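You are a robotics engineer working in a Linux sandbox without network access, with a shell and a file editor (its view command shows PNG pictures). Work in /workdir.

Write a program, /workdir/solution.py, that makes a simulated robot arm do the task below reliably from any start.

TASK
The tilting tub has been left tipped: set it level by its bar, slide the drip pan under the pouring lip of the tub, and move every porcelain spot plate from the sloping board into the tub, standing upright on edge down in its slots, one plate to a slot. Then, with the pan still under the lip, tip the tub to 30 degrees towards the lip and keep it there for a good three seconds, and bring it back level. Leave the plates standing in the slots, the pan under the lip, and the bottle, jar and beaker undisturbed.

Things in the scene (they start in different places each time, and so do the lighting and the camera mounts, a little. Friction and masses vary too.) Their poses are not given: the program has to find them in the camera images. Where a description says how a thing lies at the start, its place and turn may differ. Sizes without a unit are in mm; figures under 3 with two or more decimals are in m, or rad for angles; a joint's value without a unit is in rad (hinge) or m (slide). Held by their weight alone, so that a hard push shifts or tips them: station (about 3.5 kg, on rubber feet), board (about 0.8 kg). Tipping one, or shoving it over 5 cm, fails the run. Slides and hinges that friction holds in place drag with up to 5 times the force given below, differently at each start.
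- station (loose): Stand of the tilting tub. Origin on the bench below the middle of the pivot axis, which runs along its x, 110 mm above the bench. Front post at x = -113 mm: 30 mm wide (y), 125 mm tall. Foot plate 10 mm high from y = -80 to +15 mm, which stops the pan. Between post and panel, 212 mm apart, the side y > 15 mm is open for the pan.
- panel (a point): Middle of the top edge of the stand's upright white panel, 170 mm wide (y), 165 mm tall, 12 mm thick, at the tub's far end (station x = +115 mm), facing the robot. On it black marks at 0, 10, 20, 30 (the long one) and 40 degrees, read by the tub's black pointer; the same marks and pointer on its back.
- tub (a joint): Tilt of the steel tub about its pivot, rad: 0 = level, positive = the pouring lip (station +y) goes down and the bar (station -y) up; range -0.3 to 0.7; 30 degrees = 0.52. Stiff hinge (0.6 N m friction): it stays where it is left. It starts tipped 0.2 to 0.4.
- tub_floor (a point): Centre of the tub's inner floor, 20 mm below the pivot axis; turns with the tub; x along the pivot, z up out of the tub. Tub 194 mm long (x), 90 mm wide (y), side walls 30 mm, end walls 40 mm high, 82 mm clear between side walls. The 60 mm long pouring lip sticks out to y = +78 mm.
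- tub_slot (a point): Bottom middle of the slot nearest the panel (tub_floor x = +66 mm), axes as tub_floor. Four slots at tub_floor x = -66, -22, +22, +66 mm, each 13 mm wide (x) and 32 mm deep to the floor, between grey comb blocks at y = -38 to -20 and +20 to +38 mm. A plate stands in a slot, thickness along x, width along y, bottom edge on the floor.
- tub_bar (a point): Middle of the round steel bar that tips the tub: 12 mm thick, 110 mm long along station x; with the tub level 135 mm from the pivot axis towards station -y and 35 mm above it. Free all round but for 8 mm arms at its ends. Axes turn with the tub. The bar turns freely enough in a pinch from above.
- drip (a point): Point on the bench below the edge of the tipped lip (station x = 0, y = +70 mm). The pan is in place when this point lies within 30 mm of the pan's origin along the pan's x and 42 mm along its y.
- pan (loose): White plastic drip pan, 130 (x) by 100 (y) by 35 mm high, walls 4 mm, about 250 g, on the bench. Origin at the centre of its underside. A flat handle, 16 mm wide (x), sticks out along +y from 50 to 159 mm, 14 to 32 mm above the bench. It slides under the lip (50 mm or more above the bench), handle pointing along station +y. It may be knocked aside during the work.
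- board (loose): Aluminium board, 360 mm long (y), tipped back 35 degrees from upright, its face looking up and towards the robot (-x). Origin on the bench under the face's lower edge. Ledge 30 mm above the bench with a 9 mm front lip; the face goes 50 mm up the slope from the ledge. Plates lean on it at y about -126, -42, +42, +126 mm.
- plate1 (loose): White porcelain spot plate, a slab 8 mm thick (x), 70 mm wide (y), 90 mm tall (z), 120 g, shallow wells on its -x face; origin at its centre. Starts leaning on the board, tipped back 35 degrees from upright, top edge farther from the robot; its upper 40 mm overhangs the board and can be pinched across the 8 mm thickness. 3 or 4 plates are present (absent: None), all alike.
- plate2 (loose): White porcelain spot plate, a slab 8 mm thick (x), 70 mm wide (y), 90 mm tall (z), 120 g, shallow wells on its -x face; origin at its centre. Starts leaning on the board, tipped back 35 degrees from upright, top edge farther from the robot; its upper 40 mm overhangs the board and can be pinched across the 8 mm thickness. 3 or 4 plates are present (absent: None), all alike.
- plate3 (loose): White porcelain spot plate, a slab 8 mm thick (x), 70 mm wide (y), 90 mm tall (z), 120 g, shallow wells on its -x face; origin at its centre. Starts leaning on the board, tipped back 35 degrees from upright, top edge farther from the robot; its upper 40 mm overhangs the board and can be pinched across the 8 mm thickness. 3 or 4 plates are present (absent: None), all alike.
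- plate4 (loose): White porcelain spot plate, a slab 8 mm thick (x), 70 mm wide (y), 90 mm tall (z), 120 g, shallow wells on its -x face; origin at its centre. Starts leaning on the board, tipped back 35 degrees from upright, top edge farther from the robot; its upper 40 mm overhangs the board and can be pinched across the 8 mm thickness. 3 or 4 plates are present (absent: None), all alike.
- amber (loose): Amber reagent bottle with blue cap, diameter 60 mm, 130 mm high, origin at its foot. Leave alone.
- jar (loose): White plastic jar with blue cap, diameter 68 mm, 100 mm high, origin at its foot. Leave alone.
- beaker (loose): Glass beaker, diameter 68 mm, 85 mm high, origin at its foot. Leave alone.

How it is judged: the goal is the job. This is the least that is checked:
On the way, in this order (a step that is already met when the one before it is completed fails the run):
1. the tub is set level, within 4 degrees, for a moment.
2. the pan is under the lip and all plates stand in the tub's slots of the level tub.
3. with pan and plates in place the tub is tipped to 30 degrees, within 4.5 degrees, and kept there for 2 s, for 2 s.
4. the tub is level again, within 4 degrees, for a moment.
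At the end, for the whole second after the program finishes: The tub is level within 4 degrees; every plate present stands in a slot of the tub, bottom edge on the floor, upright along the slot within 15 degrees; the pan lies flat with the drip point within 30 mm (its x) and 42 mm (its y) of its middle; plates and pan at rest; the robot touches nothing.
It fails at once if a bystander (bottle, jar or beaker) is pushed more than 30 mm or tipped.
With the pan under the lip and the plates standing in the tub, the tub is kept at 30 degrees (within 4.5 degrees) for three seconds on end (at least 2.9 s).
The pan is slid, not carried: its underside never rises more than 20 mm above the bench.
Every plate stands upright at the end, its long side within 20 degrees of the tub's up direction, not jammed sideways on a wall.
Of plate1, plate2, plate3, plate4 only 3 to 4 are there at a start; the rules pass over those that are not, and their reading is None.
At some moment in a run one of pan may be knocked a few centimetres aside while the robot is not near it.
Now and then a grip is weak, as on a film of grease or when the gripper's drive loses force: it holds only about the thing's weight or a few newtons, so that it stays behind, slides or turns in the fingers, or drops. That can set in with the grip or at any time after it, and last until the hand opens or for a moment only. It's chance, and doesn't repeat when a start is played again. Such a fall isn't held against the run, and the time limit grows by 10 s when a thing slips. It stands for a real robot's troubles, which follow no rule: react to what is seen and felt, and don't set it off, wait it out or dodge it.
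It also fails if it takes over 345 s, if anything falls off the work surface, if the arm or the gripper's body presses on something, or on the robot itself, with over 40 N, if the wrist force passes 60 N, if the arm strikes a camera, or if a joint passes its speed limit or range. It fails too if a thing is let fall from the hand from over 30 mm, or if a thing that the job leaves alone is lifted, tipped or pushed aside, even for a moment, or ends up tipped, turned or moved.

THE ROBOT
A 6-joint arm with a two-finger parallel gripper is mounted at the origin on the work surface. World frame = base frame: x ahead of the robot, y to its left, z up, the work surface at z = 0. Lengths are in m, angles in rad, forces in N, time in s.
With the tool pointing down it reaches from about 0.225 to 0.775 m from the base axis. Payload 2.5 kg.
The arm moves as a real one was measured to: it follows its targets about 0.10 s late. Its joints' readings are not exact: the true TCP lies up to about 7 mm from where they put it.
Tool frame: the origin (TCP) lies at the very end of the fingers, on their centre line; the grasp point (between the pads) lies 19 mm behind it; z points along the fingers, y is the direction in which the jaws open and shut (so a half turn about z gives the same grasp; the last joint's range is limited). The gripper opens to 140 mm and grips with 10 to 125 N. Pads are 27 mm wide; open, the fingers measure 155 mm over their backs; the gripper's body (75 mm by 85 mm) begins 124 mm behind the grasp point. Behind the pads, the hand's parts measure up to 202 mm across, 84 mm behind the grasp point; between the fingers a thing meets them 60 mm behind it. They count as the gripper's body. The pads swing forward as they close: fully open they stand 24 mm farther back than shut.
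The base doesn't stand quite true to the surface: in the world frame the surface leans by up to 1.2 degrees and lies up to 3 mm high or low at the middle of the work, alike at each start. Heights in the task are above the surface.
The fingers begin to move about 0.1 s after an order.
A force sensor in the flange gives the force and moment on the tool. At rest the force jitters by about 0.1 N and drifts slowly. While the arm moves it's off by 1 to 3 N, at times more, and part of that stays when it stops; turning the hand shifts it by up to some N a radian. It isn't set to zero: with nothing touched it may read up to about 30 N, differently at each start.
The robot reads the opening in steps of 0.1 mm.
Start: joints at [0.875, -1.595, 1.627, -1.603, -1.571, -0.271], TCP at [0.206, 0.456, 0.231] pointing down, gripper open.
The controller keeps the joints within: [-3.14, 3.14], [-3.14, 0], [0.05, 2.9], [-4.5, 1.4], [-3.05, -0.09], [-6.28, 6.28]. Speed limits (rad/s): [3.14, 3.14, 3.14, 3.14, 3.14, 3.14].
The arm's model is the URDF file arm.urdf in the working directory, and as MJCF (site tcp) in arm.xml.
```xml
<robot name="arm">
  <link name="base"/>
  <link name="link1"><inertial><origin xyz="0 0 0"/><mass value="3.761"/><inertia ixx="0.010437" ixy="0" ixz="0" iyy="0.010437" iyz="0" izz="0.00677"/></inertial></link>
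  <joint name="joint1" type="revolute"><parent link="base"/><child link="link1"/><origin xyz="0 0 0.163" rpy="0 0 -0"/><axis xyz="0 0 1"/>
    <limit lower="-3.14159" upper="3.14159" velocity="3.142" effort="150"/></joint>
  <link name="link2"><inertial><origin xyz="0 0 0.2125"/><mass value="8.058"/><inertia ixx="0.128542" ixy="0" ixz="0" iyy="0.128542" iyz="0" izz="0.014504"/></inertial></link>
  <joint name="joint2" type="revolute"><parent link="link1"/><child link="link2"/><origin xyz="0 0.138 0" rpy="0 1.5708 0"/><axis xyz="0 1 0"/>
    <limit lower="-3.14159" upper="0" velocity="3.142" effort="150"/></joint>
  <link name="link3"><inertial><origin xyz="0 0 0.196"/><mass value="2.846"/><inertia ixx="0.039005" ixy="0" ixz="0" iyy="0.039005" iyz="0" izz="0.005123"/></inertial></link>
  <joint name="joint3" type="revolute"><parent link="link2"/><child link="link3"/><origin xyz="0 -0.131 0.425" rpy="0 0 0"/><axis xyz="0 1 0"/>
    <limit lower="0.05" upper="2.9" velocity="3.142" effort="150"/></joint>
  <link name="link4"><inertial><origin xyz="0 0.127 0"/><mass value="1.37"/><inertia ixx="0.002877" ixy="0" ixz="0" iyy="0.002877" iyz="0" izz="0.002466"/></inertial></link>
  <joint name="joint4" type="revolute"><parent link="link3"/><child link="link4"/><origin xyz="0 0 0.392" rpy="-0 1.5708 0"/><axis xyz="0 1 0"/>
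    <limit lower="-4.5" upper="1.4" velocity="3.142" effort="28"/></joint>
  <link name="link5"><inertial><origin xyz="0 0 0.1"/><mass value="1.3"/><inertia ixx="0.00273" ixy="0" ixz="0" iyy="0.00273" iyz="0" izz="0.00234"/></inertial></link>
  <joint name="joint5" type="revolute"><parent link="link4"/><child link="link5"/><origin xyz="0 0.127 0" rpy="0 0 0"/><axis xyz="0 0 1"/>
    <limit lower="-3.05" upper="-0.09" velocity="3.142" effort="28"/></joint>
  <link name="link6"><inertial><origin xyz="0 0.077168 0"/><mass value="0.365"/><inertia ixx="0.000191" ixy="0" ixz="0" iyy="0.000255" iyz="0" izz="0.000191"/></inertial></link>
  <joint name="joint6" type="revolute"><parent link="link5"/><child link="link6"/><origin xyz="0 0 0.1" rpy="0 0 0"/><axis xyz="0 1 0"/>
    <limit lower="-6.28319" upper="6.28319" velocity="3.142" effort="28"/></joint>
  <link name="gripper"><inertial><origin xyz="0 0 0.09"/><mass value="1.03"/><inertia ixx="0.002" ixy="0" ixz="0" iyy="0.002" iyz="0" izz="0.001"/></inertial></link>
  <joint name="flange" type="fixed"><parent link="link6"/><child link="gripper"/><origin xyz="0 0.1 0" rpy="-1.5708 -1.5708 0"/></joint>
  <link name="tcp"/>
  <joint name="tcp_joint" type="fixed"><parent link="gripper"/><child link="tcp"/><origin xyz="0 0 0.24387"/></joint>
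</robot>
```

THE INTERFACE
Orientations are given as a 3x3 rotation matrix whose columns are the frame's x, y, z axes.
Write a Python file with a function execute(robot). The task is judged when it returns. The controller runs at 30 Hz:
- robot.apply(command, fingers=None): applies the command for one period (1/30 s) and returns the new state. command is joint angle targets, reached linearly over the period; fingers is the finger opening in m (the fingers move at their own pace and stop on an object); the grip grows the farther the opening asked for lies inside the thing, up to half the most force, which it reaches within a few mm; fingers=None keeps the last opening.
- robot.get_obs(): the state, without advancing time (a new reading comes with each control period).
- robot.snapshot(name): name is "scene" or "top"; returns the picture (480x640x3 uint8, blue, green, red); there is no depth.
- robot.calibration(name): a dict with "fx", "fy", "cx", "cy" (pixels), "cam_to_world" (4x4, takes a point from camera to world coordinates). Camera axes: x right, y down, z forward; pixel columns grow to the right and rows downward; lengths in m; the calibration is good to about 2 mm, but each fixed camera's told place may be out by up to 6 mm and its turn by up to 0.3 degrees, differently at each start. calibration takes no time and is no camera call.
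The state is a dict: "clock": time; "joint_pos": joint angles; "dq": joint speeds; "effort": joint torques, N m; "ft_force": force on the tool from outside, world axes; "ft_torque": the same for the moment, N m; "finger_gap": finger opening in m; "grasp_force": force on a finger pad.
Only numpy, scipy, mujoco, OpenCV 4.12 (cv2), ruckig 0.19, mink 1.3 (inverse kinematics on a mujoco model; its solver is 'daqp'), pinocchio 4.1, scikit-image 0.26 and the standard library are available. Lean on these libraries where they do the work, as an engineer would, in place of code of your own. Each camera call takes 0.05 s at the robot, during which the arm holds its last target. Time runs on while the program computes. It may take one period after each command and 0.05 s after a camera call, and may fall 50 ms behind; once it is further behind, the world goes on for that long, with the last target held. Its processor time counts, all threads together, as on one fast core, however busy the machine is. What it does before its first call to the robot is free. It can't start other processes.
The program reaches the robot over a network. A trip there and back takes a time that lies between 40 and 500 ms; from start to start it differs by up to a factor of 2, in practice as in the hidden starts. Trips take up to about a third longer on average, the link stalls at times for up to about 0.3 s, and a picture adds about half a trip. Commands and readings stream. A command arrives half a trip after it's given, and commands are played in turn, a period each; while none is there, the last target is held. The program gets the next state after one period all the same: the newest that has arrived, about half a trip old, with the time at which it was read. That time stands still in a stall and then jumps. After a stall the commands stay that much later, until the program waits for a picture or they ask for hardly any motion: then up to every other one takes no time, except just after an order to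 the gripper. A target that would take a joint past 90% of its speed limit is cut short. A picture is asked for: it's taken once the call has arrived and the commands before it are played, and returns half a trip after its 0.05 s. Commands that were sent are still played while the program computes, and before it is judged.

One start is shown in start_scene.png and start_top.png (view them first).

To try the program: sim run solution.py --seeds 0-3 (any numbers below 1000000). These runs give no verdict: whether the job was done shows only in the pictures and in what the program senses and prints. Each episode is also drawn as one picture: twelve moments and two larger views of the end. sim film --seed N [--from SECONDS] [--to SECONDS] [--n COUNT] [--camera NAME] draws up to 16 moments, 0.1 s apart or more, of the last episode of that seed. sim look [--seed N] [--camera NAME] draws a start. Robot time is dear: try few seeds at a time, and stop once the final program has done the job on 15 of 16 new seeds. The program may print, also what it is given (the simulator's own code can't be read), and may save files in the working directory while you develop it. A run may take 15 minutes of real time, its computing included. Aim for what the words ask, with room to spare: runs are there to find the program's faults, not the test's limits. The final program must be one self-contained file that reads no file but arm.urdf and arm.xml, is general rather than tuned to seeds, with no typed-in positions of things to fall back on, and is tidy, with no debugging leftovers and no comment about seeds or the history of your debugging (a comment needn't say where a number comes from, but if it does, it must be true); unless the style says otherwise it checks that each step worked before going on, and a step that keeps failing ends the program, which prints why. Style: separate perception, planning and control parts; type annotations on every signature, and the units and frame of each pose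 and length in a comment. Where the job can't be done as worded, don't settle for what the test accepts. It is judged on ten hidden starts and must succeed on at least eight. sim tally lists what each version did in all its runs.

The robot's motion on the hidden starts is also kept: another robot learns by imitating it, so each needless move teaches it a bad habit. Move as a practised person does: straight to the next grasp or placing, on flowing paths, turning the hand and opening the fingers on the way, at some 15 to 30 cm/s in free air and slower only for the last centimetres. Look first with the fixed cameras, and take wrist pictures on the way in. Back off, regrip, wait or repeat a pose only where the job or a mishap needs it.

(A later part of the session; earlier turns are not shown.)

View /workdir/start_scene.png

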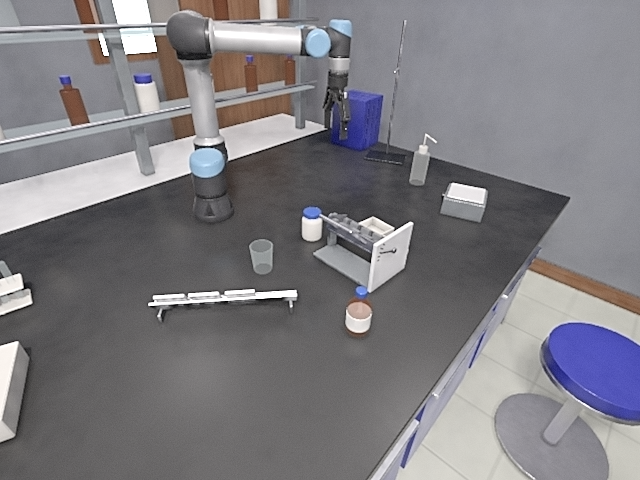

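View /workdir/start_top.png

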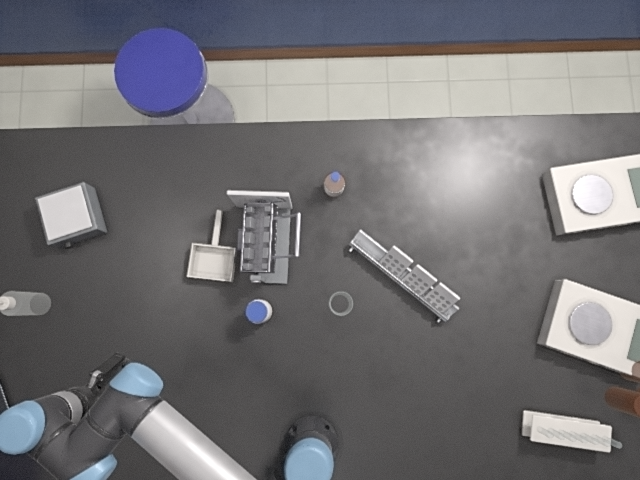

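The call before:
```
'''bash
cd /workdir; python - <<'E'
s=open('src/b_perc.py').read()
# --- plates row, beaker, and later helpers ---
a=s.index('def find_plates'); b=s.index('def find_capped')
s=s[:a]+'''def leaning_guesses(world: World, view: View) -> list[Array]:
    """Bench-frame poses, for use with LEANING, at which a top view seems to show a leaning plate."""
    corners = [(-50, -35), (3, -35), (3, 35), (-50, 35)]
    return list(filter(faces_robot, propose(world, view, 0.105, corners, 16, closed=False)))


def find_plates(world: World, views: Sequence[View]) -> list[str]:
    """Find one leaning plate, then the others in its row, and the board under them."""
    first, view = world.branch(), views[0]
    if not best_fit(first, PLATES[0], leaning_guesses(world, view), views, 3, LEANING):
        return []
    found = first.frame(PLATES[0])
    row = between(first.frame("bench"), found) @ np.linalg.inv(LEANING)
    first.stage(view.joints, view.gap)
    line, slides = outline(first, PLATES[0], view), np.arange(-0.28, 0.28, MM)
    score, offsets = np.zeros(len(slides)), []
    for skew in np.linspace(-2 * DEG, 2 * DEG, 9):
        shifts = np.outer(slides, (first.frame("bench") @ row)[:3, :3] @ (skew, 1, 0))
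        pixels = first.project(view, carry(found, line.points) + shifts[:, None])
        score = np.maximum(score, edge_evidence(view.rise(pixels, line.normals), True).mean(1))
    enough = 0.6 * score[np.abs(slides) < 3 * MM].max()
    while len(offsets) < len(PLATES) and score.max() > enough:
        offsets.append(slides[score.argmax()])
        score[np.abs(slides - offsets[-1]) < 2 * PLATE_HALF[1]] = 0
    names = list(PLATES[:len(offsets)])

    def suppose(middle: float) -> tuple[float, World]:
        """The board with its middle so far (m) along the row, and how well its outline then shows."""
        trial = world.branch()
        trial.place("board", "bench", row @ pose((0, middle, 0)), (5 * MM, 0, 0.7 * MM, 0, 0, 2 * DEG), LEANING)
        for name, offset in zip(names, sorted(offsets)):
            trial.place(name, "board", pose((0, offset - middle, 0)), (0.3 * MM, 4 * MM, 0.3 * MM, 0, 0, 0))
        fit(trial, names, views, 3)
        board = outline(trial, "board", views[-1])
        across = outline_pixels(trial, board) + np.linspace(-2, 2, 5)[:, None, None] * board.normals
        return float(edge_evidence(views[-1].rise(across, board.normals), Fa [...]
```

View /workdir/pics/m.png

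```text
slide plan 4.149326201270101 0 0.11 1 [-106.66  181.02] -98.58930095695469
0 4 2.15 0.16 ['amber', 'jar'] True [-125, -45, 38, 124]
slide plan 7.913065558331786 0 0.11 1 [-180.03  157.14] -91.15752453478697
1 4 1.45 0.1 ['amber', 'jar'] True [-125, -42, 38, 125]
slide plan 9.99757898070173 0 0.11 1 [-92.94 267.09] -94.96789764432353
2 3 1.29 0.09 ['amber', 'jar'] True [-126, 45, 125]
slide plan 9.997946188244496 0 0.11 1 [-172.36  236.66] -80.5634886448401
3 3 1.69 0.1 ['amber', 'jar'] True [-125, 37, 124]
slide plan 0.021410960522249764 0 0.135 21 [-73.96 146.46] -82.86195983419472
4 3 1.29 0.55 ['amber', 'jar'] True [-44, 39, 127]
slide plan 9.99802636985512 0 0.11 1 [-127.    284.64] -77.41822194606199
5 3 1.31 0.09 ['amber', 'jar'] True [-42, 40, 126]
slide plan 9.997698764621642 0 0.11 1 [-31.91 271.2 ] -90.26914040292705
6 3 1.85 0.12 ['amber', 'jar'] True [-126, -36, 126]
slide plan -3.4321879891457874 -0.063 0.024 24 [-121.91  157.69] -93.66898754474782
7 3 1.23 0.61 ['amber', 'jar'] True [-127, 43, 127]
slide plan 9.997282259999828 0 0.11 1 [-62.89 258.63] -106.60737299014492
8 4 1.25 0.11 ['amber', 'jar'] True [-126, -38, 44, 126]
slide plan 9.997849525247393 0 0.11 1 [-16.59 196.05] -84.35527109420514
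9 4 1.11 0.11 ['amber', 'jar'] True [-128, -40, 38, 128]
slide plan 9.997884550507514 0 0.11 1 [-145.11  226.99] -82.98134085038609
10 4 1.55 0.11 ['amber', 'jar'] True [-124, -40, 38, 123]
slide plan 9.998111212779406 0 0.11 1 [-126.37  301.17] -74.0901101540558
11 3 1.26 0.09 ['amber', 'jar'] True [-127, -45, 126]
slide plan 9.99848212229517 0 0.11 1 [-112.95  176.01] -59.5405762462314
12 4 1.69 0.11 ['amber', 'jar'] True [-130, -43, 40, 129]
slide plan 9.997692006429437 0 0.11 1 [-95.72 204.88] -90.53424346029986
13 4 1.33 0.11 ['amber', 'jar'] True [-129, -41, 43, 128]
slide plan -6.448054158963581 -0.063 0.024 24 [-99.33 145.79] -93.24276671900591
14 3 1.59 0.61 ['amber', 'jar'] True [-127, -46, 43]
slide plan -3.407186744095455 -0.063 0.024 24 [-113.66  116.73] -82.33798716096378
15 3 1.3 0.61 ['amber', 'jar'] True [-125, -48, 41]
slide plan 9.99760187628834 0 0.11 1 [-94.23 271.92] -94.06977321172963
16 4 1.13 0.1 ['amber', 'jar'] True [-127, -37, 42, 127]
slide plan 9.997598142729753 0 0.11 1 [-88.51 235.76] -94.21622937466671
17 3 1.66 0.09 ['amber', 'jar'] True [-127, -39, 127]
slide plan 9.997656871929424 0 0.085 5 [-172.45  150.9 ] -91.91246197978333
18 3 1.17 0.2 ['amber', 'jar'] True [-127, -39, 127]
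slide plan 9.997960357507516 0 0.11 1 [-66.12 226.26] -80.0076738098769
19 3 1.57 0.09 ['amber', 'jar'] True [-42, 42, 126]
```

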